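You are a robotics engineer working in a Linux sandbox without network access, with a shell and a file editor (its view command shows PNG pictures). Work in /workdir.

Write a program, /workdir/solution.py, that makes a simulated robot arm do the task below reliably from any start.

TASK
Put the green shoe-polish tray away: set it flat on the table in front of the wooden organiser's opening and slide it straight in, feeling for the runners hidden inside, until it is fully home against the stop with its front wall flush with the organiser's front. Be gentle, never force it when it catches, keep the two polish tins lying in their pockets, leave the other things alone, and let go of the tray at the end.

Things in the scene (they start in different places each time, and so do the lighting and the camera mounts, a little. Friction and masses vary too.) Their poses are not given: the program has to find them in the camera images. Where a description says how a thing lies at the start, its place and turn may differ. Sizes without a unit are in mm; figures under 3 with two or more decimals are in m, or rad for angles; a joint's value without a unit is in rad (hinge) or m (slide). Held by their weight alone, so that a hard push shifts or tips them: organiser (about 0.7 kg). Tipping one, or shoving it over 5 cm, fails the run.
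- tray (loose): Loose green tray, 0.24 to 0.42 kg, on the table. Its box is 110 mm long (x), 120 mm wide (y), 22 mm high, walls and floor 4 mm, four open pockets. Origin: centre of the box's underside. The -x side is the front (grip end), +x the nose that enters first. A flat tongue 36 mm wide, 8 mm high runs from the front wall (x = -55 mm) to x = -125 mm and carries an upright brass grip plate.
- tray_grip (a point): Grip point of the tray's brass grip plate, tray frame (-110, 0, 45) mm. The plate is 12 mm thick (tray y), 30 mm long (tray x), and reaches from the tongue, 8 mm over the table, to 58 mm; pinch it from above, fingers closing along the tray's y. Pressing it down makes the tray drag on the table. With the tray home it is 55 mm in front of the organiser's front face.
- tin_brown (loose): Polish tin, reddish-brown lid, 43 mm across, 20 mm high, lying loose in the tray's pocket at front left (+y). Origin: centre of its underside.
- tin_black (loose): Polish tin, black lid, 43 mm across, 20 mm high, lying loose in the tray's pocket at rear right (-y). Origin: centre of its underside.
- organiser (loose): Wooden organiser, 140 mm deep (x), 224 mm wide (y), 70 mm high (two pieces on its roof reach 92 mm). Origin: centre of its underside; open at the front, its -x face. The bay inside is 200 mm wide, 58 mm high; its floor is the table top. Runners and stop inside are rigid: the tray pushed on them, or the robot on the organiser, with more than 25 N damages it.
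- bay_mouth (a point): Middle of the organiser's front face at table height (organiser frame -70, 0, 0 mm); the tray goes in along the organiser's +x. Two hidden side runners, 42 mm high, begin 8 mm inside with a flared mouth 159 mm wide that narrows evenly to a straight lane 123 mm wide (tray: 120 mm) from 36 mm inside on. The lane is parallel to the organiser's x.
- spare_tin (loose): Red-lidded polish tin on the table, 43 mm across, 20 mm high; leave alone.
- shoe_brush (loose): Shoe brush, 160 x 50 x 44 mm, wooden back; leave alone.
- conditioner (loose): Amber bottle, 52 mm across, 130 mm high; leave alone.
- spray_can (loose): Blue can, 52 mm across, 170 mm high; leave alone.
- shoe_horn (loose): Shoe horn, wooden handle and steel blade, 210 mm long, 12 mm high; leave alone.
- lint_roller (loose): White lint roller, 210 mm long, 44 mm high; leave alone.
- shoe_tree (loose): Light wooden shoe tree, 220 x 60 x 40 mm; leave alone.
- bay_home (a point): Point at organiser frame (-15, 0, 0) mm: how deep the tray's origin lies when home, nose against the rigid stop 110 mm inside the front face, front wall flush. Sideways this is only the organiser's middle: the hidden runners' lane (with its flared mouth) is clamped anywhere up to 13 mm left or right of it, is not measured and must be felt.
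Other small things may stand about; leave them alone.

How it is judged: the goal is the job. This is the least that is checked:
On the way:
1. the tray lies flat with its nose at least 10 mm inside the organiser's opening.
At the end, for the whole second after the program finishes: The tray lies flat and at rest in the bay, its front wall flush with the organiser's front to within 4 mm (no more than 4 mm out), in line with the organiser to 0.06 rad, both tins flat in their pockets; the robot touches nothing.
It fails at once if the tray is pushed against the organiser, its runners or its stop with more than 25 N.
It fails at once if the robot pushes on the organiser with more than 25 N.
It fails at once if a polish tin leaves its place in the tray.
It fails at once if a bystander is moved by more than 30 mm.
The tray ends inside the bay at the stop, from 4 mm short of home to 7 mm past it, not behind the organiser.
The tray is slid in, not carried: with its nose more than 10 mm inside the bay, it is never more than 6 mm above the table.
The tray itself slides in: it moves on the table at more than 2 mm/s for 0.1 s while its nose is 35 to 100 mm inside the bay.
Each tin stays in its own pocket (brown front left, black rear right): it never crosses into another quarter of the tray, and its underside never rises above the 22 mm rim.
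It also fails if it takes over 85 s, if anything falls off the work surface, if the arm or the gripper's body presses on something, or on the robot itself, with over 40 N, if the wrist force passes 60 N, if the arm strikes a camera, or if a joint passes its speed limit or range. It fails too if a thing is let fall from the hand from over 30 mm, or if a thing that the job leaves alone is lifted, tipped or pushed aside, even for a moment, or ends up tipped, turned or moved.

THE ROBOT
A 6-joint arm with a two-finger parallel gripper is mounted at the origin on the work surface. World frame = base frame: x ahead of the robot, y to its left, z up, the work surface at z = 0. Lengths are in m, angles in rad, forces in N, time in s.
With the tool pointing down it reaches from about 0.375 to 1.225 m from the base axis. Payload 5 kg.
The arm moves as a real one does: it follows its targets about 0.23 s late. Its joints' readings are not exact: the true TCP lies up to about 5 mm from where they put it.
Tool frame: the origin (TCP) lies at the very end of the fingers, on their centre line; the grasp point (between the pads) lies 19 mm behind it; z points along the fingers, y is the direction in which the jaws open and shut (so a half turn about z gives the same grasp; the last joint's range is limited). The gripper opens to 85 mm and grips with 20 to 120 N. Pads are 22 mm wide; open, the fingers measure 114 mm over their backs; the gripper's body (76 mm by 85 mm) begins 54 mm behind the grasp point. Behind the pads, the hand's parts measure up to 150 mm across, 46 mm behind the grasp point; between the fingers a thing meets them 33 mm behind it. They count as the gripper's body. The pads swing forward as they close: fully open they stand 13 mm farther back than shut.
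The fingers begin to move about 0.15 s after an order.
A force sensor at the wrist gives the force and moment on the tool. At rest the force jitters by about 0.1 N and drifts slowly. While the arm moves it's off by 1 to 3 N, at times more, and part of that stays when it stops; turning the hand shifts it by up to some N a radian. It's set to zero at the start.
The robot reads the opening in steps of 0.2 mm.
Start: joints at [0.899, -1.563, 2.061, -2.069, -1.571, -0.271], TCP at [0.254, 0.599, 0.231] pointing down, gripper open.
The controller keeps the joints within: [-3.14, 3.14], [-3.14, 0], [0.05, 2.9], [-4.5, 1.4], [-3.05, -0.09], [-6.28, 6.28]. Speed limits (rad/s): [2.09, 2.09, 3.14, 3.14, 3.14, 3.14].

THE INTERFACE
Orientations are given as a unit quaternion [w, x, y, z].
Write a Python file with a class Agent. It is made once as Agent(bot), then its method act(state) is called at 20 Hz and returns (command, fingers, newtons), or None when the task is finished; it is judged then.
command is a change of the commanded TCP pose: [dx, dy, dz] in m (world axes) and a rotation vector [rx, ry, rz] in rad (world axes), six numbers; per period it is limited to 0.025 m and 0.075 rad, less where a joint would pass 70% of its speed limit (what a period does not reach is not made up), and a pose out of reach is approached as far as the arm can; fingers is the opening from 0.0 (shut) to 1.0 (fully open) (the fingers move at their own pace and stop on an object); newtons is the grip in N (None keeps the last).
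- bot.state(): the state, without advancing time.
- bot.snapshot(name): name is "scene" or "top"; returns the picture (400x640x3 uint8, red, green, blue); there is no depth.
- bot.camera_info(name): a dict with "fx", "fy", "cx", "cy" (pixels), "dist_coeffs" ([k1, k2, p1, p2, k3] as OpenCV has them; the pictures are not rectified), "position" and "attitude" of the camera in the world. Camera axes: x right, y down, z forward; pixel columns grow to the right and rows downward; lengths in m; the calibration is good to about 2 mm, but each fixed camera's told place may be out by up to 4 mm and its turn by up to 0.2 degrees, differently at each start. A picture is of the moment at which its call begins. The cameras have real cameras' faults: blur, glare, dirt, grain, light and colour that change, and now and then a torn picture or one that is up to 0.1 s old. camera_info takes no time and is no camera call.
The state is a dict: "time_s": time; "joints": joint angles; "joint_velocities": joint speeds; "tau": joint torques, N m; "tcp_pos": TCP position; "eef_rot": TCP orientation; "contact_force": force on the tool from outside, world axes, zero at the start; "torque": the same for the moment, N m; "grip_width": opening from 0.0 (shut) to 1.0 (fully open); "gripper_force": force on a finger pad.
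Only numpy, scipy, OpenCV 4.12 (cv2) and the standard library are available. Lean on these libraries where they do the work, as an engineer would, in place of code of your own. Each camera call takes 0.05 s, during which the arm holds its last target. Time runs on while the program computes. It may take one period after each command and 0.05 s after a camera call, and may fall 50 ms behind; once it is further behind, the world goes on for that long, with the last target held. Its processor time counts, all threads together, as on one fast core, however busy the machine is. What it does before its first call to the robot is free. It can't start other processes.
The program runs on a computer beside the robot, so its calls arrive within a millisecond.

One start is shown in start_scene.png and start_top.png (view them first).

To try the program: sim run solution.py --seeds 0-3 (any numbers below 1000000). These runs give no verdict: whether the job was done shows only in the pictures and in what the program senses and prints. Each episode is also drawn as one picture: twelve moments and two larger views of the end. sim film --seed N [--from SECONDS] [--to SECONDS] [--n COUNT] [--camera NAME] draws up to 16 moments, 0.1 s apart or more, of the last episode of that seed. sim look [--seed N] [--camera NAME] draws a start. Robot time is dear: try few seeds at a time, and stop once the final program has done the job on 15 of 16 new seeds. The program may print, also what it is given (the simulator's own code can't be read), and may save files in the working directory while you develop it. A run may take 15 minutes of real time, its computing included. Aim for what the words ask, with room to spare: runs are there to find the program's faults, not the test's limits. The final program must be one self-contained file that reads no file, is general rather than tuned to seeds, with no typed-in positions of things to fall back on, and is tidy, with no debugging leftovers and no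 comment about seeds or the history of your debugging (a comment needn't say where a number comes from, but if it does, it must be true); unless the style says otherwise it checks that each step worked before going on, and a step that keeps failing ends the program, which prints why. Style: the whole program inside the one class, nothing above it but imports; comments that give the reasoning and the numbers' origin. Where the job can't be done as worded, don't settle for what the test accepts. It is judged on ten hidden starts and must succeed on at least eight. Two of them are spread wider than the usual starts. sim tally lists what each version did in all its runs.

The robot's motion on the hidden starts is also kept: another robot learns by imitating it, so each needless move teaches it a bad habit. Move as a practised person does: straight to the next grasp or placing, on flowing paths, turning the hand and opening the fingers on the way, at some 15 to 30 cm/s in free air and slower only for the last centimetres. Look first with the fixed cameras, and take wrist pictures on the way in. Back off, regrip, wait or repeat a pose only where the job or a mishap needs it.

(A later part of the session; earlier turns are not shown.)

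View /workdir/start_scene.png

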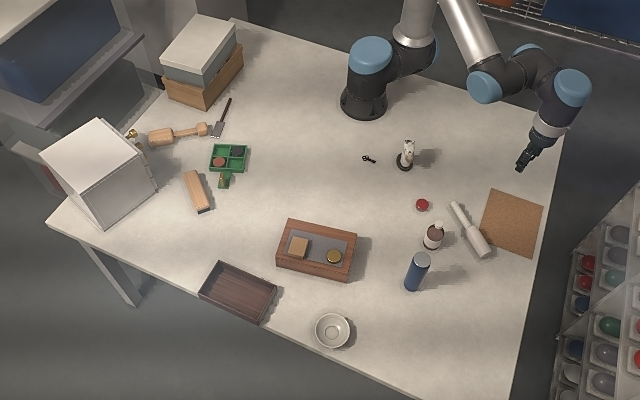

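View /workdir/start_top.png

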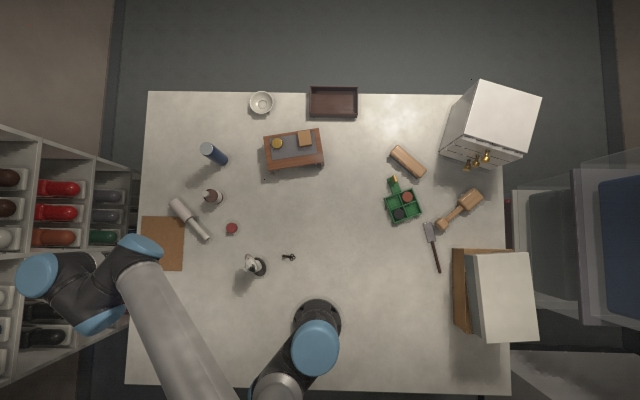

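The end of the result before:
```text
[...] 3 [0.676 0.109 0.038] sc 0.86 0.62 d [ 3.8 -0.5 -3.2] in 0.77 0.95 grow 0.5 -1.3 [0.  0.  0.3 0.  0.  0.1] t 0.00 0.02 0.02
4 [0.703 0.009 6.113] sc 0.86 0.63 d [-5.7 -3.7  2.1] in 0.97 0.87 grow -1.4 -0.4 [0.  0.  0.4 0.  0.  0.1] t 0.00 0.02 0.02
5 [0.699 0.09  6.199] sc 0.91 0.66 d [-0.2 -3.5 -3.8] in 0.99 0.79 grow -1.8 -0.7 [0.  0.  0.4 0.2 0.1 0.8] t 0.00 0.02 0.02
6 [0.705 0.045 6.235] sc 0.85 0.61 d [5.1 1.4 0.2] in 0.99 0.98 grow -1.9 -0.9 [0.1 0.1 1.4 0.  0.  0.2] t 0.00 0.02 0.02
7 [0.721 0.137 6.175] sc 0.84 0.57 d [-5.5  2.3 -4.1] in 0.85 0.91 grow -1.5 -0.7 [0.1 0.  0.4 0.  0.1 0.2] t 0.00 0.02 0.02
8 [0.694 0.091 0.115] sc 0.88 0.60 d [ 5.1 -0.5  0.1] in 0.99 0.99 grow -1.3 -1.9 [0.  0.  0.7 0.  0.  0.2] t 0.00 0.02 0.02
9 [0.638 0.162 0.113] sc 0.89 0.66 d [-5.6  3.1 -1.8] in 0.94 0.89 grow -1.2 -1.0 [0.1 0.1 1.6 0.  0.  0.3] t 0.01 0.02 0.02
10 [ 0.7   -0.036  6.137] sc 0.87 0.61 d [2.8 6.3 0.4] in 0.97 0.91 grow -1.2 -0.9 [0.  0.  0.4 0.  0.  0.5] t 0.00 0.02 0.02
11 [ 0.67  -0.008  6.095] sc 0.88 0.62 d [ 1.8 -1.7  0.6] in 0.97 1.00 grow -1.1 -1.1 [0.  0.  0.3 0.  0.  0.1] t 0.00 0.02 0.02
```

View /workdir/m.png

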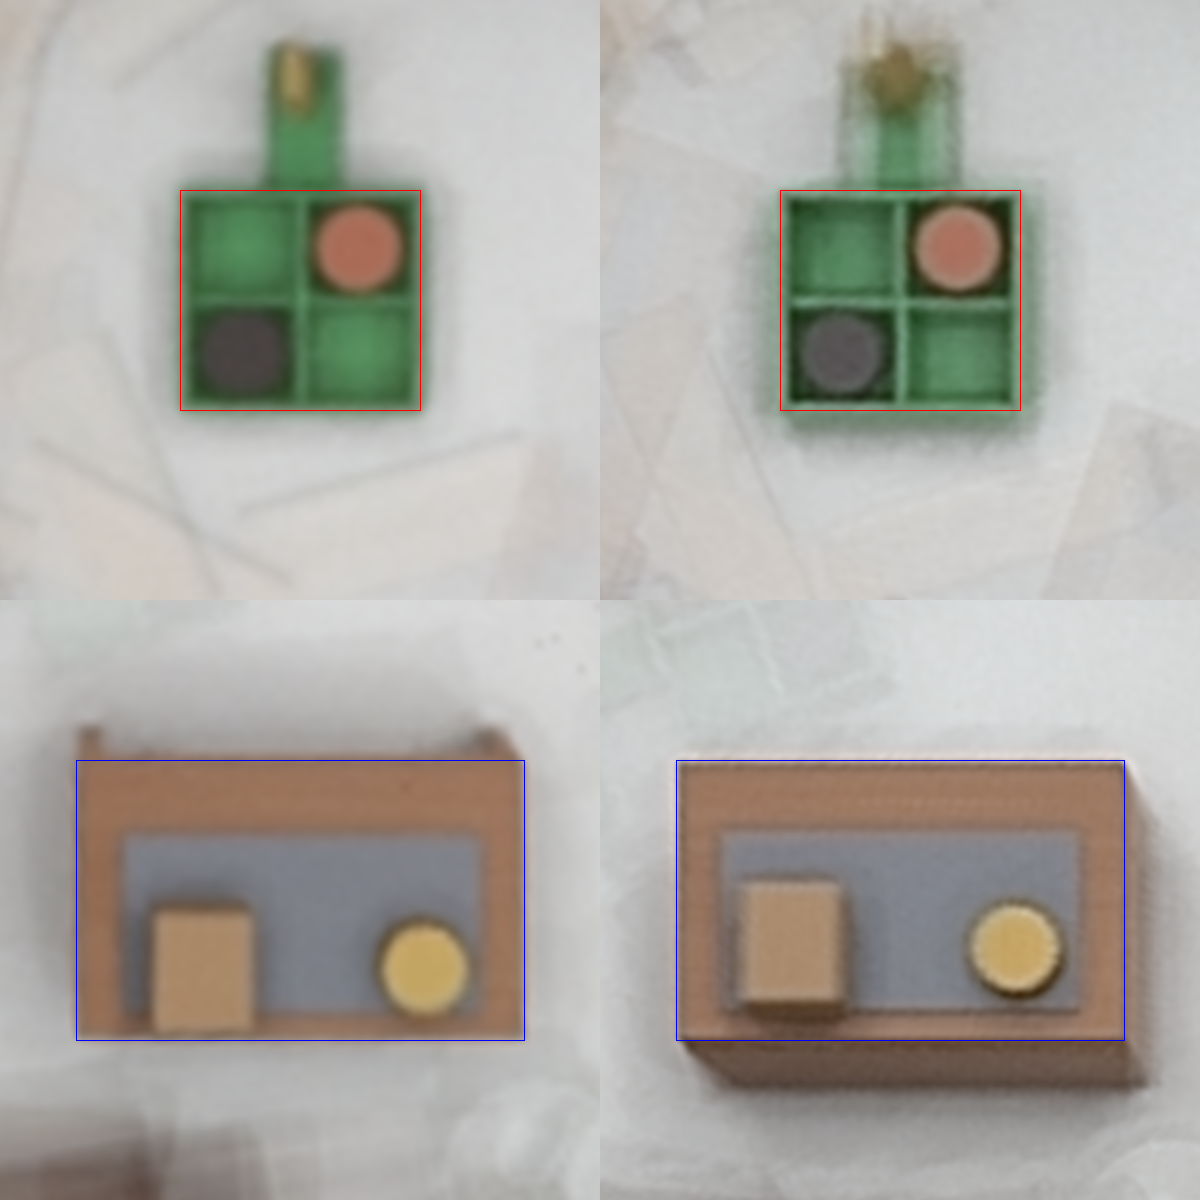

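```bash
cd /workdir; cp per.py exp.py; sed -i '1i import pickle\nfrom scipy.interpolate import BSpline' exp.py; cat >> exp.py <<'E'

    DT=0.05
    def __init__(self,bot):
        self.bot=bot; self.state=bot.state(); self.log=[]; self.ph='look'
        x=Rotation.from_quat(self.state['eef_rot'],scalar_first=True).as_matrix()[:,0]
        self.target=np.array([*self.state['tcp_pos'],np.arctan2(x[1],x[0])])
        self.fingers=1.0; self.job=self.run()
    def act(self,state):
        self.state=state; self.log.append((self.ph,self.target.copy(),state))
        before=self.target.copy()
        try: next(self.job)
        except StopIteration:
            pickle.dump((self.log,self.org),open('data/log.pkl','wb')); return None
        d=self.target-before
        return [*d[:3],0,0,d[3]],self.fingers,120
    def glide(self,points,end_speed=0.0,speed=.3,acc=.6):
        points=np.array([self.target,*points]); k=min(3,len(points)-1)
        knots=np.r_[np.zeros(k),np.linspace(0,1,len(points)-k+1),np.ones(k)]
        path=BSpline(knots,points,k)(np.linspace(0,1,400))
        d=np.diff(path,axis=0); ds=np.maximum(np.linalg.norm(d[:,:3],axis=1),.25*abs(d[:,3]))+1e-9
        s=np.r_[0,np.cumsum(ds)]
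        v=np.minimum(speed,np.sqrt(np.minimum(2*acc*s,end_speed**2+2*acc*.5*(s[-1]-s))))
        t=np.r_[0,np.cumsum(2*ds/(v[1:]+v[:-1]))]
        for now in np.linspace(0,t[-1],int(np.ceil(t[-1]/self.DT))+1)[1:]:
            at=np.interp(now,t,s); self.target=np.array([np.interp(at,s,c) for c in path.T]); yield
    def wait(self,n):
        for i in range(n): yield
    def run(self):
        V=[self.photograph(n,3) for n in self.CAMERAS]; P=[]
        for M in (self.TRAY,self.ORGANISER):
            p,_=self.search(V,M); f=[self.fit(v,M,p)[0] for v in V]; P.append(.65*f[0]+.35*f[1]); print(f)
        tray,org=P; self.org=org; osc=f[1]
        g=tray[:2]+self.turn(tray[2])[:2,0]*-.110
        s=self.target.copy(); yaw=s[3]+(tray[2]-s[3]+np.pi/2)%np.pi-np.pi/2
        self.ph='reach'; self.fingers=.55
        u=(g-s[:2]);u/=np.linalg.norm(u)
        yield from self.glide([[*(g-.25*u),s[2],s[3]+.8*(yaw-s[3])],[*(g-.04*u),.2,yaw],[*g,.12,yaw],[*g,.07,yaw],[*g,.021,yaw]])
        yield from self.wait(3); self.fingers=0; self.ph='close'
        yield from self.wait(24)
        self.ph='carry'
        ax=self.turn(org[2]); e=org[:2]+ax[:2,0]*(-.07-.035-.165)
        y2=yaw+(org[2]-tray[2]+np.pi)%(2*np.pi)-np.pi
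        yield from self.glide([[*g,.08,yaw],[*g,.13,yaw],[*e,.13,y2],[*e,.07,y2],[*e,.032,y2]])
        self.ph='hold'; yield from self.wait(14); f0=self.state['contact_force'].copy()
        self.ph='down'
        while self.state['contact_force'][2]-f0[2]<4 and self.target[2]>.012:
            self.target[2]-=.004*self.DT; yield
        self.ph='rest'; yield from self.wait(10)
        v=self.photograph('scene',1); t=np.array([*(e+ax[:2,0]*.11),org[2]])+osc-org
        print('stage',t,self.fit(v,self.TRAY,t),self.fit(v,self.ORGANISER,osc))
        cv2.imwrite('stage.png',np.vstack([self.bot.snapshot(n)[...,::-1] for n in self.CAMERAS]))
        self.ph='slide'; x=0
        for i in range(320):
            f=(self.state['contact_force']-f0)@ax
            vel=np.array([.012,np.clip(.002*f[1],-.012,.012),np.clip(.0003*(f[2]-2),-.002,.002)])
            self.target[:3]+=ax@vel*self.DT; x+=vel[0]*self.DT
            if f[0]<-10 or x>.156: break
            yield
        self.ph='end'; yield from self.wait(10)
        print(self.fit(self.photograph('scene',1),self.ORGANISER,osc))
        self.fingers=.5; yield from self.wait(14)
        yield from self.glide([self.target+[0,0,.08,0]])
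E
cat > pl.py <<'E'
import pickle,sys,numpy as np
from scipy.spatial.transform import Rotation as R
log,org=pickle.load(open(sys.argv[1],'rb'));st=int(sys.argv[2]);t0=float(sys.argv[3]) if len(sys.argv)>3 else 0;t1=float(sys.argv[4]) if len(sys.argv)>4 else 99
ax=R.from_euler('z',org[2]).as_matrix();o=np.array([*org[:2],0])+ax[:,0]*(-.235)
f=lambda a,k=1:' '.join(f'{x:6.{k}f}' for x in a)
for ph,t,s in log[::st]:
  if t0<=s['time_s']<=t1: print('%5.2f %-6s'%(s['time_s'],ph[:6]),f((t[:3]-o)@ax*1e3),'|',f((s['tcp_pos']-o)@ax*1e3),'|',f(s['contact_force']@ax),'|',f(s['torque']@ax,2),'| %.1f %.0f'%(s['grip_width']*85,s['gripper_force']))
E
sim run exp.py --seeds 0; python3 pl.py data/log.pkl 3
```

```text
seed 0: ran (28.97 s, 0.07 s of it while the program computed)
  peaks (forces smoothed over 0.04 s; joint_speed as a share of its limit): {'wrist_N': 26.6, 'joint_speed': 0.37}
  printed:
    [array([ 0.58314194, -0.27446384,  5.91818227]), array([ 0.57092912, -0.2741026 ,  5.92137299])]
    [array([0.71186344, 0.09306602, 6.09128695]), array([0.70051381, 0.09350197, 6.08737713])]
    stage [0.54349268 0.12423251 6.08737713] (array([0.54074819, 0.12735898, 6.09302381]), np.float64(0.6936936936936937)) (array([0.69950333, 0.093701  , 6.09154247]), np.float64(0.7924528301886793))
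    (array([0.71090561, 0.09087351, 6.09437704]), np.float64(0.9182389937106918))
seed 0 drawn, picture: /workdir/pics/film_13_0.png
1 run
 0.00 look   -307.9  408.6  231.3 | -307.9  408.6  231.3 |    0.0    0.0    0.0 |   0.00  -0.00   0.00 | 85.0 0
 0.53 reach  -303.7  400.0  231.3 | -307.4  407.8  231.4 |   -0.3    0.4   -0.4 |   0.04   0.02  -0.01 | 85.0 0
 0.68 reach  -296.2  384.7  231.3 | -304.8  402.4  231.4 |   -1.0    0.7   -0.0 |   0.06   0.06   0.01 | 65.9 0
 0.82 reach  -281.6  354.9  231.3 | -298.4  389.5  231.4 |   -0.9    0.6    0.0 |   0.12   0.05   0.02 | 46.9 0
 0.97 reach  -262.6  315.9  231.2 | -286.1  365.2  231.6 |   -1.1    0.4   -0.3 |   0.10   0.03  -0.00 | 46.7 0
 1.12 reach  -243.1  275.8  231.0 | -269.0  331.2  231.7 |   -0.1    0.9   -0.0 |   0.05   0.02  -0.01 | 46.7 0
 1.27 reach  -223.5  235.8  230.7 | -249.9  292.8  231.7 |   -0.3    0.1   -0.0 |   0.01  -0.00   0.00 | 46.7 0
 1.43 reach  -204.0  195.7  230.4 | -230.4  253.1  231.5 |    0.5   -0.2   -1.2 |  -0.00  -0.04   0.01 | 46.7 0
 1.57 reach  -184.4  155.6  229.9 | -210.8  213.2  231.2 |   -0.0    0.2   -0.1 |   0.01  -0.01   0.01 | 46.7 0
 1.73 reach  -164.9  115.6  229.3 | -191.2  173.1  230.7 |    0.8    0.7   -0.4 |  -0.01  -0.04  -0.01 | 46.7 0
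 1.88 reach  -145.3   75.5  228.6 | -171.7  133.1  230.1 |    1.0   -0.1   -0.1 |  -0.01  -0.05  -0.01 | 46.7 0
 2.02 reach  -125.8   35.5  227.7 | -152.1   93.2  229.3 |    1.4    0.2   -0.6 |  -0.02  -0.02   0.00 | 46.7 0
 2.17 reach  -106.2   -4.6  226.5 | -132.6   53.3  228.4 |   -0.0   -0.3   -0.1 |  -0.03  -0.03  -0.01 | 46.7 0
 2.33 reach   -86.7  -44.6  225.1 | -113.1   13.4  227.2 |    0.9    0.5    0.3 |  -0.03  -0.03  -0.00 | 46.7 0
 2.48 reach   -67.1  -84.7  223.3 |  -93.6  -26.5  225.8 |    0.4   -0.2   -0.2 |  -0.05  -0.03  -0.00 | 46.7 0
 2.62 reach   -47.6 -124.7  221.0 |  -74.1  -66.3  224.1 |    1.2   -0.8   -0.2 |  -0.03  -0.04   0.02 | 46.7 0
 2.77 reach   -28.1 -164.6  218.0 |  -54.7 -106.2  222.0 |    1.6    0.1   -1.2 |  -0.03  -0.03  -0.00 | 46.7 0
 2.92 reach    -8.6 -204.5  213.8 |  -35.2 -146.1  219.3 |    2.1   -0.7   -0.2 |  -0.06  -0.06  -0.01 | 46.7 0
 3.08 reach    10.7 -244.2  207.6 |  -15.8 -186.0  215.7 |    1.0    0.1    0.7 |  -0.06  -0.04   0.01 | 46.7 0
 3.23 reach    29.7 -283.1  197.0 |    3.5 -225.7  210.2 |    1.3   -1.9    0.6 |  -0.07  -0.04  -0.01 | 46.7 0
 3.38 reach    47.6 -319.8  179.4 |   22.6 -264.9  201.3 |    1.0   -1.6   -0.0 |  -0.08  -0.06  -0.02 | 46.7 0
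 3.52 reach    62.0 -349.3  150.6 |   40.8 -302.5  186.3 |    1.9   -1.2    0.0 |  -0.10  -0.06  -0.02 | 46.7 0
 3.67 reach    68.3 -362.1  114.9 |   56.2 -334.3  161.9 |    1.1   -2.6    0.5 |  -0.19  -0.11  -0.02 | 46.7 0
 3.83 reach    70.1 -365.9   83.2 |   65.3 -353.9  129.8 |    2.4   -1.9    0.1 |  -0.16  -0.09  -0.02 | 46.7 0
 3.98 reach    70.5 -366.7   57.8 |   69.2 -362.7   97.6 |    1.3   -1.8   -0.5 |  -0.11  -0.06  -0.02 | 46.7 0
 4.12 reach    70.6 -366.8   39.0 |   70.4 -365.8   70.0 |    1.6   -2.2   -0.6 |  -0.08  -0.05  -0.02 | 46.7 0
 4.28 reach    70.6 -366.8   26.9 |   70.7 -366.7   48.6 |    1.5   -1.4   -0.1 |  -0.07  -0.06  -0.03 | 46.7 0
 4.42 reach    70.6 -366.8   21.6 |   70.6 -366.8   33.6 |    1.0   -1.2   -0.5 |  -0.06  -0.05  -0.01 | 46.7 0
 4.58 reach    70.6 -366.8   21.0 |   70.5 -366.8   25.3 |    1.3   -1.1   -0.6 |  -0.05  -0.04  -0.00 | 46.7 0
 4.72 close    70.6 -366.8   21.0 |   70.5 -366.8   22.1 |    1.3   -1.2   -0.1 |  -0.07  -0.04  -0.01 | 46.7 0
 4.88 close    70.6 -366.8   21.0 |   70.6 -366.8   21.3 |    1.2   -1.4   -0.2 |  -0.07  -0.06  -0.02 | 33.6 0
 5.03 close    70.6 -366.8   21.0 |   70.6 -366.9   21.1 |   -3.5   -5.6   20.1 |  -1.68   1.06  -0.78 | 11.6 52
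 5.17 close    70.6 -366.8   21.0 |   70.9 -367.1   21.3 |    1.1   -0.7    5.8 |  -0.27   0.03  -0.02 | 10.7 117
 5.33 close    70.6 -366.8   21.0 |   70.9 -367.1   21.3 |    1.0   -0.6    6.1 |  -0.23   0.08  -0.02 | 10.7 117
 5.47 close    70.6 -366.8   21.0 |   70.9 -367.1   21.3 |    0.9   -0.6    6.2 |  -0.23   0.08  -0.03 | 10.7 117
 5.62 close    70.6 -366.8   21.0 |   70.9 -367.1   21.3 |    0.9   -0.5    6.3 |  -0.22   0.08  -0.00 | 10.7 117
 5.78 close    70.6 -366.8   21.0 |   70.9 -367.1   21.3 |    0.9   -0.6    6.3 |  -0.24   0.07  -0.00 | 10.7 117
 5.92 carry    70.6 -366.8   24.0 |   70.9 -367.1   21.3 |    2.7   -1.8    1.6 |  -0.49  -0.38   0.03 | 10.7 117
 6.08 carry    70.5 -366.7   39.6 |   70.2 -366.6   23.5 |    0.9   -0.9   -4.3 |   0.02   0.37   0.00 | 10.7 117
 6.22 carry    70.0 -364.7   68.4 |   70.1 -366.4   34.7 |    1.1   -1.9   -4.8 |  -0.02   0.31  -0.05 | 10.7 117
 6.38 carry    64.2 -344.8  103.0 |   69.9 -364.6   57.9 |    1.8   -2.3   -4.7 |  -0.17   0.30  -0.02 | 10.7 117
 6.53 carry    52.6 -304.5  117.7 |   66.5 -350.4   87.9 |    1.5   -4.1   -3.0 |  -0.35   0.22  -0.06 | 10.7 117
 6.67 carry    40.4 -261.8  123.6 |   57.8 -318.7  108.8 |    1.6   -2.2   -2.6 |  -0.12   0.28  -0.05 | 10.7 117
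 6.83 carry    28.0 -218.9  126.1 |   46.4 -278.9  119.2 |    2.3   -1.6   -3.1 |  -0.02   0.30   0.01 | 10.7 117
 6.97 carry    15.6 -175.9  126.5 |   34.4 -236.7  124.0 |    1.5   -1.2   -2.9 |  -0.01   0.29  -0.01 | 10.7 117
 7.12 carry     3.2 -132.9  124.8 |   22.1 -193.9  125.6 |    0.8   -0.6   -2.5 |   0.04   0.29  -0.01 | 10.7 117
 7.28 carry    -9.1  -90.1  120.4 |    9.8 -151.1  124.8 |    1.4   -1.3   -4.1 |   0.00   0.25  -0.04 | 10.7 117
 7.42 carry   -20.2  -51.3  112.3 |   -2.4 -108.5  121.5 |    0.5   -0.3   -3.2 |   0.06   0.32   0.00 | 10.7 117
 7.58 carry   -28.9  -21.3   97.9 |  -14.0  -68.9  114.7 |    1.5   -0.2   -4.1 |   0.01   0.33  -0.03 | 10.7 117
 7.72 carry   -33.6   -5.0   76.3 |  -23.6  -36.3  102.7 |    0.5    0.2   -3.6 |   0.15   0.35   0.03 | 10.7 117
 7.88 carry   -34.8   -0.6   55.7 |  -30.2  -14.8   84.4 |    0.9    0.8   -3.0 |   0.15   0.40  -0.01 | 10.7 117
 8.03 carry   -35.0   -0.0   41.3 |  -33.5   -4.9   64.5 |    1.0   -0.5   -4.4 |   0.08   0.36   0.03 | 10.7 117
 8.18 carry   -35.0   -0.0   33.5 |  -34.7   -1.4   48.3 |    0.8   -0.7   -4.0 |  -0.02   0.32   0.01 | 10.7 117
 8.32 hold    -35.0   -0.0   32.0 |  -35.2   -0.4   38.0 |    1.2   -1.8   -3.6 |  -0.11   0.35  -0.04 | 10.7 117
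 8.47 hold    -35.0   -0.0   32.0 |  -35.4   -0.1   33.5 |    1.2   -1.4   -3.6 |  -0.11   0.32   0.00 | 10.7 117
 8.62 hold    -35.0   -0.0   32.0 |  -35.4   -0.1   32.2 |    1.3   -1.3   -3.8 |  -0.08   0.36  -0.00 | 10.7 117
 8.78 hold    -35.0   -0.0   32.0 |  -35.4   -0.0   31.9 |    1.5   -1.0   -3.6 |  -0.07   0.31  -0.03 | 10.7 117
 8.93 hold    -35.0   -0.0   32.0 |  -35.4   -0.0   31.8 |    1.2   -1.1   -3.6 |  -0.05   0.32  -0.01 | 10.7 117
 9.07 down    -35.0   -0.0   31.6 |  -35.4   -0.0   31.8 |    1.3   -0.8   -3.5 |  -0.03   0.29  -0.04 | 10.7 117
 9.22 down    -35.0   -0.0   31.0 |  -35.4   -0.0   31.5 |    1.3   -0.9   -3.6 |  -0.02   0.31  -0.02 | 10.7 117
 9.38 down    -35.0   -0.0   30.4 |  -35.4   -0.0   31.0 |    1.5   -1.1   -3.4 |  -0.07   0.30  -0.01 | 10.7 117
 9.53 down    -35.0   -0.0   29.8 |  -35.4   -0.0   30.4 |    1.3   -1.1   -3.6 |  -0.10   0.31  -0.03 | 10.7 117
 9.68 down    -35.0   -0.0   29.2 |  -35.4   -0.0   29.8 |    1.2   -1.3   -3.4 |  -0.07   0.32  -0.03 | 10.7 117
 9.82 down    -35.0   -0.0   28.6 |  -35.4   -0.0   29.2 |    1.4   -1.0   -3.6 |   0.01   0.31   0.01 | 10.7 117
 9.97 down    -35.0   -0.0   28.0 |  -35.4   -0.0   28.6 |    1.1   -1.0   -3.4 |  -0.03   0.30  -0.04 | 10.7 117
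10.12 down    -35.0   -0.0   27.4 |  -35.4   -0.0   28.0 |    1.3   -0.8   -3.3 |  -0.04   0.31  -0.03 | 10.7 117
10.28 down    -35.0   -0.0   26.8 |  -35.4   -0.0   27.4 |    1.2   -1.3   -3.4 |  -0.06   0.33  -0.02 | 10.7 117
10.43 down    -35.0   -0.0   26.2 |  -35.4   -0.0   26.8 |    1.4   -0.9   -3.4 |   0.01   0.30  -0.02 | 10.7 117
10.57 down    -35.0   -0.0   25.6 |  -35.4   -0.0   26.2 |    1.2   -1.2   -3.4 |  -0.04   0.32   0.01 | 10.7 117
10.72 down    -35.0   -0.0   25.0 |  -35.4   -0.0   25.6 |    1.4   -1.1   -3.3 |  -0.06   0.30  -0.04 | 10.7 117
10.88 down    -35.0   -0.0   24.4 |  -35.4   -0.0   25.0 |    1.2   -1.0   -3.3 |  -0.07   0.31  -0.03 | 10.7 117
11.03 down    -35.0   -0.0   23.8 |  -35.4   -0.0   24.4 |    1.3   -0.9   -3.6 |  -0.04   0.29  -0.01 | 10.7 117
11.18 down    -35.0   -0.0   23.2 |  -35.4   -0.0   23.8 |    1.1   -1.1   -3.8 |  -0.04   0.28   0.02 | 10.7 117
11.32 down    -35.0   -0.0   22.6 |  -35.4   -0.0   23.2 |    0.9   -1.4   -3.8 |  -0.06   0.34   0.01 | 10.7 117
11.47 down    -35.0   -0.0   22.0 |  -35.4   -0.0   22.6 |    1.2   -1.5   -4.0 |  -0.10   0.31   0.01 | 10.7 117
11.62 down    -35.0   -0.0   21.4 |  -35.3   -0.0   22.1 |    0.8   -0.9   -2.4 |  -0.02   0.24  -0.00 | 10.7 117
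11.78 down    -35.0   -0.0   20.8 |  -35.2   -0.0   21.5 |    0.6   -1.1   -1.0 |  -0.07   0.08  -0.01 | 10.7 117
11.93 rest    -35.0   -0.0   20.4 |  -34.9    0.0   21.2 |   -2.3   -1.5   11.2 |  -0.23   0.85  -0.05 | 10.7 118
12.07 rest    -35.0   -0.0   20.4 |  -34.4    0.1   21.1 |   -4.9   -1.8   20.9 |  -0.33   1.61  -0.07 | 10.7 120
12.22 rest    -35.0   -0.0   20.4 |  -34.2    0.1   21.1 |   -5.6   -1.9   23.4 |  -0.36   1.81  -0.08 | 10.7 120
12.38 rest    -35.0   -0.0   20.4 |  -34.2    0.1   21.1 |   -5.8   -1.9   24.0 |  -0.36   1.87  -0.07 | 10.7 120
12.68 slide   -33.2   -0.3   20.7 |  -34.0    0.1   21.1 |   -5.7   -1.3   22.9 |  -0.22   1.84  -0.05 | 10.7 120
12.82 slide   -31.4   -0.2   21.0 |  -33.1   -0.0   21.1 |   -3.7   -0.5   16.2 |  -0.02   1.29  -0.01 | 10.7 120
12.97 slide   -29.6   -0.0   21.3 |  -31.8   -0.1   21.2 |   -1.6   -1.2    8.6 |  -0.09   0.72  -0.02 | 10.7 119
13.12 slide   -27.8   -0.0   21.6 |  -30.3   -0.1   21.2 |    0.2   -1.1    0.6 |  -0.08   0.08  -0.02 | 10.7 118
13.28 slide   -26.0   -0.0   21.6 |  -28.7   -0.1   21.4 |    0.3   -1.5   -1.0 |  -0.13   0.06  -0.04 | 10.7 117
13.43 slide   -24.2   -0.1   21.7 |  -26.9   -0.0   21.5 |    0.1   -0.5   -0.8 |   0.02   0.11   0.00 | 10.7 117
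13.57 slide   -22.4    0.1   21.7 |  -25.1   -0.1   21.6 |    0.3   -0.8   -1.2 |  -0.01   0.09  -0.00 | 10.7 117
13.72 slide   -20.6    0.2   21.7 |  -23.4    0.0   21.6 |    0.4   -1.2   -1.3 |  -0.06   0.11   0.00 | 10.7 117
13.88 slide   -18.8    0.2   21.7 |  -21.6    0.1   21.6 |    0.3   -1.1   -1.1 |  -0.11   0.12  -0.01 | 10.7 117
14.03 slide   -17.0    0.2   21.7 |  -19.8    0.2   21.6 |    0.2   -1.1   -1.2 |  -0.11   0.12  -0.06 | 10.7 117
14.18 slide   -15.2    0.3   21.8 |  -18.0    0.2   21.6 |    0.3   -0.8   -1.1 |  -0.07   0.14  -0.03 | 10.7 117
14.32 slide   -13.4    0.4   21.8 |  -16.2    0.3   21.6 |    0.4   -1.0   -1.3 |  -0.08   0.13  -0.04 | 10.7 117
14.47 slide   -11.6    0.3   21.8 |  -14.4    0.3   21.7 |    0.6   -0.7   -1.3 |   0.01   0.13  -0.02 | 10.7 117
14.62 slide    -9.8    0.4   21.8 |  -12.6    0.3   21.7 |    0.4   -1.2   -1.5 |  -0.08   0.15  -0.02 | 10.7 117
14.78 slide    -8.0    0.3   21.8 |  -10.8    0.4   21.7 |    0.7   -0.6   -1.3 |   0.02   0.12   0.02 | 10.7 117
14.93 slide    -6.2    0.4   21.8 |   -9.0    0.3   21.7 |    0.7   -1.1   -1.5 |  -0.04   0.14  -0.03 | 10.7 117
15.07 slide    -4.4    0.4   21.8 |   -7.2    0.4   21.7 |    0.4   -1.3   -1.2 |  -0.12   0.11  -0.02 | 10.7 117
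15.22 slide    -2.6    0.4   21.8 |   -5.4    0.4   21.7 |    0.5   -1.4   -1.2 |  -0.12   0.11  -0.02 | 10.7 117
15.38 slide    -0.8    0.5   21.8 |   -3.6    0.4   21.7 |    0.6   -1.1   -1.4 |  -0.06   0.11  -0.01 | 10.7 117
15.53 slide     1.0    0.4   21.8 |   -1.8    0.4   21.7 |    0.4   -1.0   -1.6 |  -0.01   0.12   0.01 | 10.7 117
15.68 slide     2.8    0.4   21.8 |    0.0    0.4   21.7 |    1.1   -1.2   -1.6 |  -0.09   0.09   0.00 | 10.7 117
15.82 slide     4.6    0.5   21.8 |    1.8    0.4   21.7 |    0.6   -1.1   -1.5 |  -0.12   0.12  -0.05 | 10.7 117
15.97 slide     6.4    0.5   21.8 |    3.6    0.4   21.7 |    0.5   -0.9   -1.5 |  -0.13   0.12  -0.03 | 10.7 117
16.12 slide     8.2    0.6   21.8 |    5.4    0.5   21.7 |    0.6   -0.5   -1.5 |   0.03   0.12  -0.01 | 10.7 117
16.27 slide    10.0    0.7   21.8 |    7.2    0.6   21.7 |    0.6   -0.9   -1.3 |  -0.02   0.10  -0.01 | 10.7 117
16.43 slide    11.8    0.7   21.8 |    9.0    0.6   21.7 |    0.3   -1.4   -1.4 |  -0.10   0.11  -0.01 | 10.7 117
16.57 slide    13.6    0.7   21.8 |   10.8    0.6   21.7 |    0.5   -1.3   -1.5 |  -0.17   0.12  -0.03 | 10.7 117
16.73 slide    15.4    0.8   21.8 |   12.6    0.7   21.7 |    0.5   -1.1   -1.7 |  -0.15   0.11  -0.01 | 10.7 117
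16.88 slide    17.2    0.9   21.8 |   14.4    0.7   21.7 |    0.9   -1.2   -1.3 |  -0.13   0.11  -0.01 | 10.7 117
17.02 slide    19.0    0.8   21.8 |   16.2    0.8   21.7 |    0.5   -1.0   -1.1 |  -0.05   0.12  -0.02 | 10.7 117
17.18 slide    20.8    0.9   21.9 |   18.0    0.8   21.7 |    0.5   -0.9   -1.3 |  -0.08   0.12  -0.04 | 10.7 117
17.32 slide    22.6    0.9   21.9 |   19.8    0.9   21.7 |    0.5   -1.5   -1.6 |  -0.16   0.12  -0.02 | 10.7 117
17.48 slide    24.4    0.9   21.9 |   21.6    0.9   21.8 |    0.6   -0.9   -1.7 |  -0.04   0.13  -0.01 | 10.7 117
17.62 slide    26.2    0.9   21.8 |   23.4    0.9   21.8 |    0.3   -0.8   -1.9 |  -0.05   0.14   0.01 | 10.7 117
17.77 slide    28.0    0.9   21.8 |   25.2    0.9   21.7 |    0.2   -0.7   -1.5 |  -0.07   0.14  -0.04 | 10.7 117
17.93 slide    29.8    1.1   21.8 |   27.0    0.9   21.7 |    0.5   -1.1   -1.4 |  -0.14   0.11  -0.04 | 10.7 117
18.07 slide    31.6    1.1   21.9 |   28.8    1.0   21.7 |    0.7   -0.4   -1.1 |  -0.01   0.12  -0.04 | 10.7 117
18.23 slide    33.4    1.2   21.9 |   30.6    1.1   21.7 |    0.4   -1.2   -1.4 |  -0.06   0.11  -0.03 | 10.7 117
18.38 slide    35.2    1.2   21.9 |   32.4    1.2   21.7 |   -1.3    0.1   -0.5 |   0.23   0.59   0.10 | 10.7 117
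18.52 slide    37.0    1.6   21.9 |   34.1    1.3   21.7 |   -1.2    0.1   -0.3 |   0.25   0.52   0.11 | 10.7 117
18.68 slide    38.8    2.0   22.0 |   35.9    1.6   21.7 |   -1.2    0.4   -0.7 |   0.24   0.55   0.11 | 10.7 117
18.82 slide    40.6    2.5   22.0 |   37.7    1.9   21.8 |   -1.4    0.6   -0.8 |   0.24   0.56   0.08 | 10.7 117
18.98 slide    42.4    2.9   22.0 |   39.6    2.3   21.9 |    0.6   -1.2   -1.7 |  -0.02   0.14   0.01 | 10.7 117
19.12 slide    44.2    2.8   22.0 |   41.4    2.6   21.9 |    0.6   -1.2   -1.5 |  -0.04   0.14  -0.02 | 10.7 117
19.27 slide    46.0    2.9   22.0 |   43.2    2.7   21.9 |    0.5   -1.0   -1.8 |  -0.07   0.14  -0.03 | 10.7 117
19.43 slide    47.8    2.9   22.0 |   45.0    2.8   21.9 |    0.6   -1.0   -1.9 |  -0.05   0.13  -0.02 | 10.7 117
19.57 slide    49.6    2.9   22.0 |   46.8    2.9   21.9 |    0.9   -0.8   -1.5 |  -0.03   0.14  -0.02 | 10.7 117
19.73 slide    51.4    3.0   22.0 |   48.6    2.9   21.9 |    0.5   -0.8   -1.3 |  -0.03   0.15  -0.01 | 10.7 117
19.88 slide    53.2    3.1   22.0 |   50.4    3.0   21.9 |    0.3   -1.2   -1.7 |  -0.07   0.14  -0.01 | 10.7 117
20.02 slide    55.0    3.1   22.0 |   52.2    3.0   21.9 |    0.6   -0.9   -1.4 |  -0.06   0.12  -0.02 | 10.7 117
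20.18 slide    56.8    3.2   22.0 |   54.0    3.1   21.9 |    0.7   -1.0   -1.3 |  -0.06   0.14  -0.01 | 10.7 117
20.32 slide    58.6    3.2   22.0 |   55.8    3.1   21.9 |    0.7   -1.0   -1.6 |  -0.05   0.16   0.00 | 10.7 117
20.48 slide    60.4    3.2   22.0 |   57.6    3.2   21.9 |    0.8   -1.1   -1.5 |  -0.07   0.11  -0.01 | 10.7 117
20.62 slide    62.2    3.2   22.0 |   59.4    3.2   21.9 |    0.8   -1.0   -1.7 |  -0.08   0.12  -0.01 | 10.7 117
20.77 slide    64.0    3.3   22.0 |   61.2    3.2   21.9 |    0.4   -1.0   -1.3 |  -0.05   0.14  -0.01 | 10.7 117
20.93 slide    65.8    3.3   22.0 |   63.0    3.2   21.9 |    0.2   -1.1   -1.8 |  -0.07   0.14  -0.02 | 10.7 117
21.07 slide    67.6    3.3   22.0 |   64.8    3.3   21.9 |    0.7   -1.0   -1.4 |  -0.05   0.12  -0.00 | 10.7 117
21.23 slide    69.4    3.4   22.0 |   66.6    3.3   21.9 |    0.8   -1.0   -1.2 |  -0.08   0.13  -0.01 | 10.7 117
21.38 slide    71.2    3.4   22.0 |   68.4    3.3   21.9 |    0.4   -0.9   -1.1 |  -0.05   0.14  -0.02 | 10.7 117
21.52 slide    73.0    3.5   22.0 |   70.2    3.4   21.9 |    0.3   -0.7   -1.6 |  -0.08   0.13  -0.00 | 10.7 117
21.68 slide    74.8    3.6   22.0 |   72.0    3.5   21.9 |    0.5   -0.9   -1.8 |  -0.08   0.12  -0.02 | 10.7 117
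21.82 slide    76.6    3.8   22.0 |   73.8    3.6   21.9 |    0.9   -0.8   -1.4 |  -0.06   0.13  -0.00 | 10.7 117
21.98 slide    78.4    3.8   22.0 |   75.6    3.7   21.9 |    0.3   -1.0   -1.3 |  -0.08   0.12  -0.02 | 10.7 117
22.12 slide    80.2    3.9   22.0 |   77.4    3.8   21.9 |    0.5   -1.1   -1.4 |  -0.08   0.13  -0.01 | 10.7 117
22.27 slide    82.0    3.9   22.0 |   79.2    3.8   21.9 |    0.3   -1.0   -1.4 |  -0.07   0.15  -0.02 | 10.7 117
22.43 slide    83.8    4.0   22.0 |   81.0    3.9   21.9 |    0.6   -0.7   -1.4 |  -0.07   0.14  -0.03 | 10.7 117
22.57 slide    85.6    4.1   22.0 |   82.8    4.0   21.9 |    0.5   -1.0   -1.3 |  -0.07   0.11  -0.02 | 10.7 117
22.73 slide    87.4    4.1   22.0 |   84.6    4.1   21.9 |    0.5   -1.2   -1.6 |  -0.09   0.13  -0.03 | 10.7 117
22.88 slide    89.2    4.2   22.0 |   86.4    4.1   21.9 |    0.6   -0.5   -1.5 |  -0.05   0.13  -0.02 | 10.7 117
23.02 slide    91.0    4.3   22.1 |   88.2    4.1   21.9 |    0.4   -1.2   -1.3 |  -0.08   0.15  -0.02 | 10.7 117
23.18 slide    92.8    4.3   22.1 |   90.0    4.2   21.9 |    0.2   -1.0   -1.6 |  -0.09   0.14  -0.02 | 10.7 117
23.32 slide    94.6    4.3   22.1 |   91.8    4.3   21.9 |    0.4   -0.9   -1.5 |  -0.07   0.14  -0.02 | 10.7 117
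23.48 slide    96.4    4.4   22.1 |   93.6    4.3   21.9 |    0.5   -1.0   -1.4 |  -0.07   0.12  -0.02 | 10.7 117
23.62 slide    98.2    4.5   22.1 |   95.4    4.4   21.9 |    0.7   -1.2   -1.5 |  -0.08   0.14  -0.01 | 10.7 117
23.77 slide   100.0    4.4   22.1 |   97.2    4.4   22.0 |    0.5   -1.0   -1.2 |  -0.07   0.12  -0.03 | 10.7 117
23.93 slide   101.8    4.5   22.1 |   99.0    4.4   22.0 |    0.7   -0.9   -1.6 |  -0.02   0.11  -0.01 | 10.7 117
24.07 slide   103.6    4.5   22.1 |  100.8    4.5   22.0 |    0.6   -0.8   -2.1 |  -0.09   0.13  -0.04 | 10.7 117
24.23 slide   105.4    4.6   22.1 |  102.6    4.5   22.0 |    1.0   -1.0   -1.2 |  -0.06   0.13  -0.03 | 10.7 117
24.38 slide   107.2    4.6   22.1 |  104.4    4.6   22.0 |    0.7   -1.1   -1.2 |  -0.06   0.11  -0.01 | 10.7 117
24.52 slide   109.0    4.6   22.1 |  106.2    4.6   22.0 |    0.3   -1.1   -1.2 |  -0.05   0.13  -0.00 | 10.7 117
24.68 slide   110.8    4.6   22.1 |  108.0    4.6   22.0 |    0.2   -0.4   -1.2 |  -0.01   0.14  -0.03 | 10.7 117
24.82 slide   112.6    4.7   22.1 |  109.8    4.6   22.0 |    0.5   -1.1   -1.7 |  -0.11   0.12  -0.00 | 10.7 117
24.98 slide   114.4    4.8   22.1 |  111.6    4.7   22.0 |   -1.8   -1.6   -1.0 |  -0.19   0.70   0.05 | 10.7 117
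25.12 slide   116.2    4.6   22.2 |  113.2    4.7   21.9 |   -2.3   -1.6   -0.4 |  -0.20   0.76   0.05 | 10.7 117
25.27 slide   118.0    4.6   22.2 |  114.9    4.7   21.9 |   -2.7   -1.0   -0.1 |  -0.05   0.87  -0.01 | 10.7 117
25.43 slide   119.8    4.7   22.3 |  116.7    4.6   21.9 |   -2.6   -1.0   -0.5 |  -0.10   0.87  -0.04 | 10.7 117
25.57 end     121.6    4.7   22.3 |  118.5    4.7   22.0 |   -2.5   -1.2   -0.4 |  -0.09   0.89  -0.06 | 10.7 117
25.73 end     121.6    4.7   22.3 |  120.1    4.7   22.0 |   -2.6   -1.1   -0.2 |  -0.09   0.85  -0.05 | 10.7 117
25.88 end     121.6    4.7   22.3 |  120.8    4.7   22.0 |   -2.6   -1.0   -0.3 |  -0.09   0.86  -0.05 | 10.7 117
26.02 end     121.6    4.7   22.3 |  121.0    4.7   22.0 |   -2.7   -1.1   -0.2 |  -0.10   0.89  -0.04 | 10.7 117
26.23 end     121.6    4.7   22.3 |  121.1    4.7   22.0 |   -2.6   -1.1   -0.2 |  -0.09   0.90  -0.06 | 10.7 117
26.38 end     121.6    4.7   22.3 |  121.6    4.7   22.3 |    1.1   -1.1    0.1 |  -0.06  -0.03  -0.02 | 31.2 0
26.52 end     121.6    4.7   22.3 |  121.6    4.7   22.3 |    1.0   -1.1    0.0 |  -0.05  -0.05  -0.02 | 42.6 0
26.68 end     121.6    4.7   22.3 |  121.6    4.7   22.3 |    1.1   -1.1   -0.0 |  -0.05  -0.05  -0.01 | 42.6 0
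26.82 end     121.6    4.7   23.1 |  121.6    4.7   22.3 |    1.0   -1.2   -0.0 |  -0.05  -0.04  -0.01 | 42.6 0
26.98 end     121.6    4.7   34.2 |  121.5    4.7   23.3 |    0.9   -1.2   -0.5 |  -0.04  -0.05  -0.01 | 42.6 0
27.12 end     121.6    4.7   57.5 |  121.4    4.7   31.2 |    1.4   -0.9   -1.3 |  -0.05  -0.05  -0.03 | 42.6 0
27.27 end     121.6    4.7   78.6 |  121.7    4.7   48.8 |    1.6   -1.1   -0.9 |  -0.07  -0.05  -0.04 | 42.6 0
27.43 end     121.6    4.7   93.1 |  121.9    4.8   69.1 |    1.0   -1.1    0.2 |  -0.03  -0.05  -0.00 | 42.6 0
27.57 end     121.6    4.7  100.8 |  121.9    4.8   85.6 |    1.0   -0.7    0.4 |  -0.05  -0.03  -0.01 | 42.6 0
```

View /workdir/pics/film_13_0.png

View /workdir/stage.png

```bash
cd /workdir; python3 pl.py data/log.pkl 1 4.7 5.3; python3 - <<'E'
import pickle,numpy as np
from scipy.spatial.transform import Rotation as R
np.set_printoptions(precision=3,suppress=True)
log,org=pickle.load(open('data/log.pkl','rb'));ax=R.from_euler('z',org[2]).as_matrix()
W=np.array([[*(s['contact_force']@ax),*(s['torque']@ax)] for p,t,s in log if 19.5<s['time_s']<24.5])
print(W.std(0));print(np.corrcoef(W.T));W-=W.mean(0);print((W[1:]*W[:-1]).mean(0)/W.var(0))
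E
```

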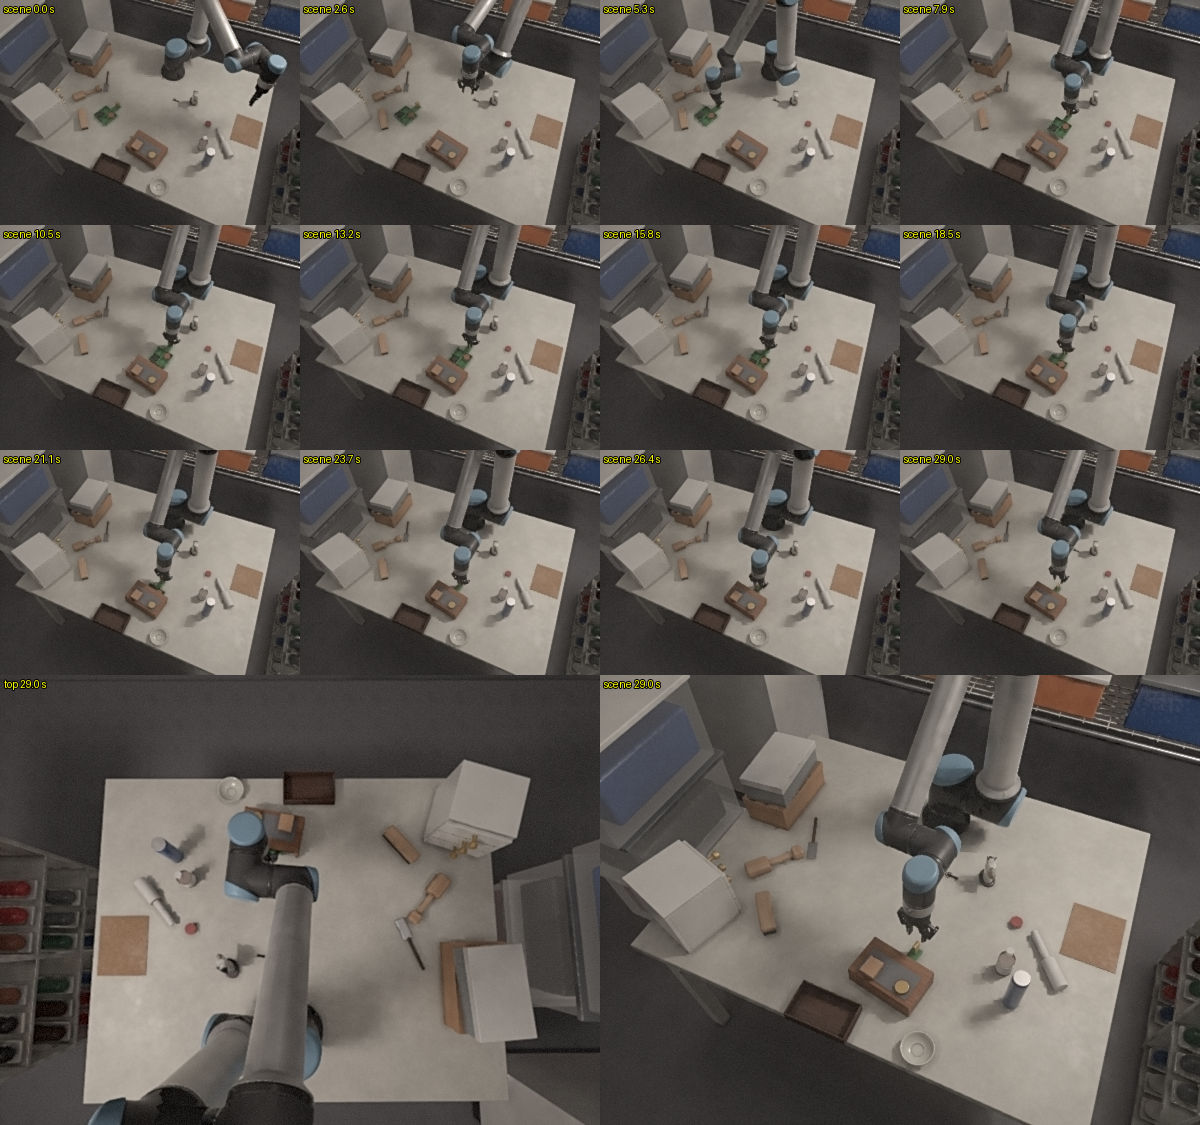

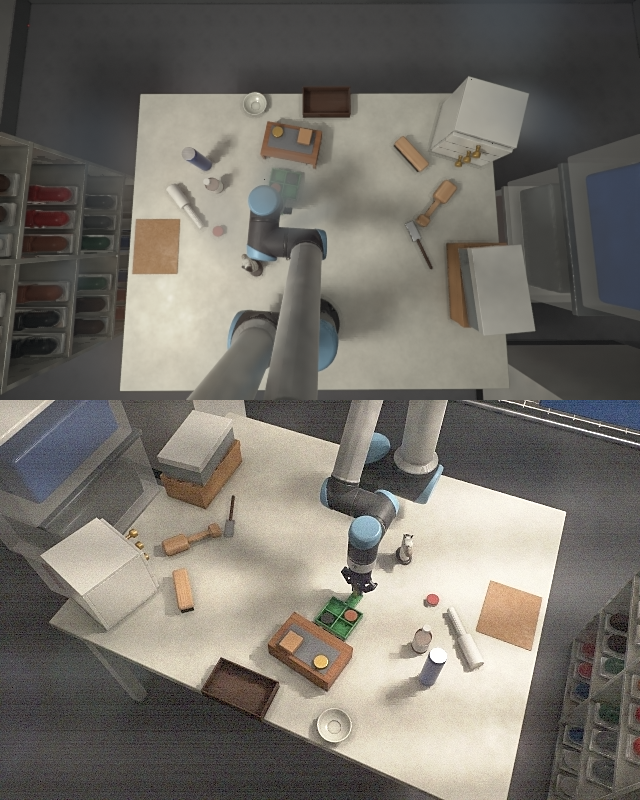

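```text
 4.72 close    70.6 -366.8   21.0 |   70.5 -366.8   22.1 |    1.3   -1.2   -0.1 |  -0.07  -0.04  -0.01 | 46.7 0
 4.78 close    70.6 -366.8   21.0 |   70.5 -366.8   21.7 |    1.2   -1.5   -0.1 |  -0.08  -0.05  -0.02 | 46.7 0
 4.83 close    70.6 -366.8   21.0 |   70.5 -366.8   21.5 |    1.2   -1.3   -0.4 |  -0.07  -0.03  -0.02 | 40.9 0
 4.88 close    70.6 -366.8   21.0 |   70.6 -366.8   21.3 |    1.2   -1.4   -0.2 |  -0.07  -0.06  -0.02 | 33.6 0
 4.92 close    70.6 -366.8   21.0 |   70.6 -366.8   21.2 |    1.2   -1.3   -0.2 |  -0.07  -0.05  -0.01 | 26.1 0
 4.97 close    70.6 -366.8   21.0 |   70.6 -366.8   21.1 |    0.6   -3.1    0.7 |  -0.71   0.13  -0.04 | 18.6 1
 5.03 close    70.6 -366.8   21.0 |   70.6 -366.9   21.1 |   -3.5   -5.6   20.1 |  -1.68   1.06  -0.78 | 11.6 52
 5.08 close    70.6 -366.8   21.0 |   70.9 -367.0   21.3 |    1.7   -1.2    4.6 |  -0.33  -0.13   0.03 | 10.7 117
 5.12 close    70.6 -366.8   21.0 |   70.9 -367.1   21.3 |    1.2   -0.8    5.4 |  -0.28  -0.04   0.00 | 10.7 117
 5.17 close    70.6 -366.8   21.0 |   70.9 -367.1   21.3 |    1.1   -0.7    5.8 |  -0.27   0.03  -0.02 | 10.7 117
 5.22 close    70.6 -366.8   21.0 |   70.9 -367.1   21.3 |    1.0   -0.6    5.9 |  -0.24   0.04   0.01 | 10.7 117
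 5.28 close    70.6 -366.8   21.0 |   70.9 -367.1   21.3 |    1.0   -0.7    6.0 |  -0.24   0.03  -0.00 | 10.7 117
[0.17  0.187 0.188 0.017 0.012 0.012]
[[ 1.     0.093 -0.103  0.108 -0.092  0.059]
 [ 0.093  1.    -0.18   0.419  0.103  0.109]
 [-0.103 -0.18   1.    -0.066 -0.089 -0.07 ]
 [ 0.108  0.419 -0.066  1.     0.294  0.329]
 [-0.092  0.103 -0.089  0.294  1.     0.1  ]
 [ 0.059  0.109 -0.07   0.329  0.1    1.   ]]
[ 0.348  0.496  0.526  0.241  0.197 -0.076]
```

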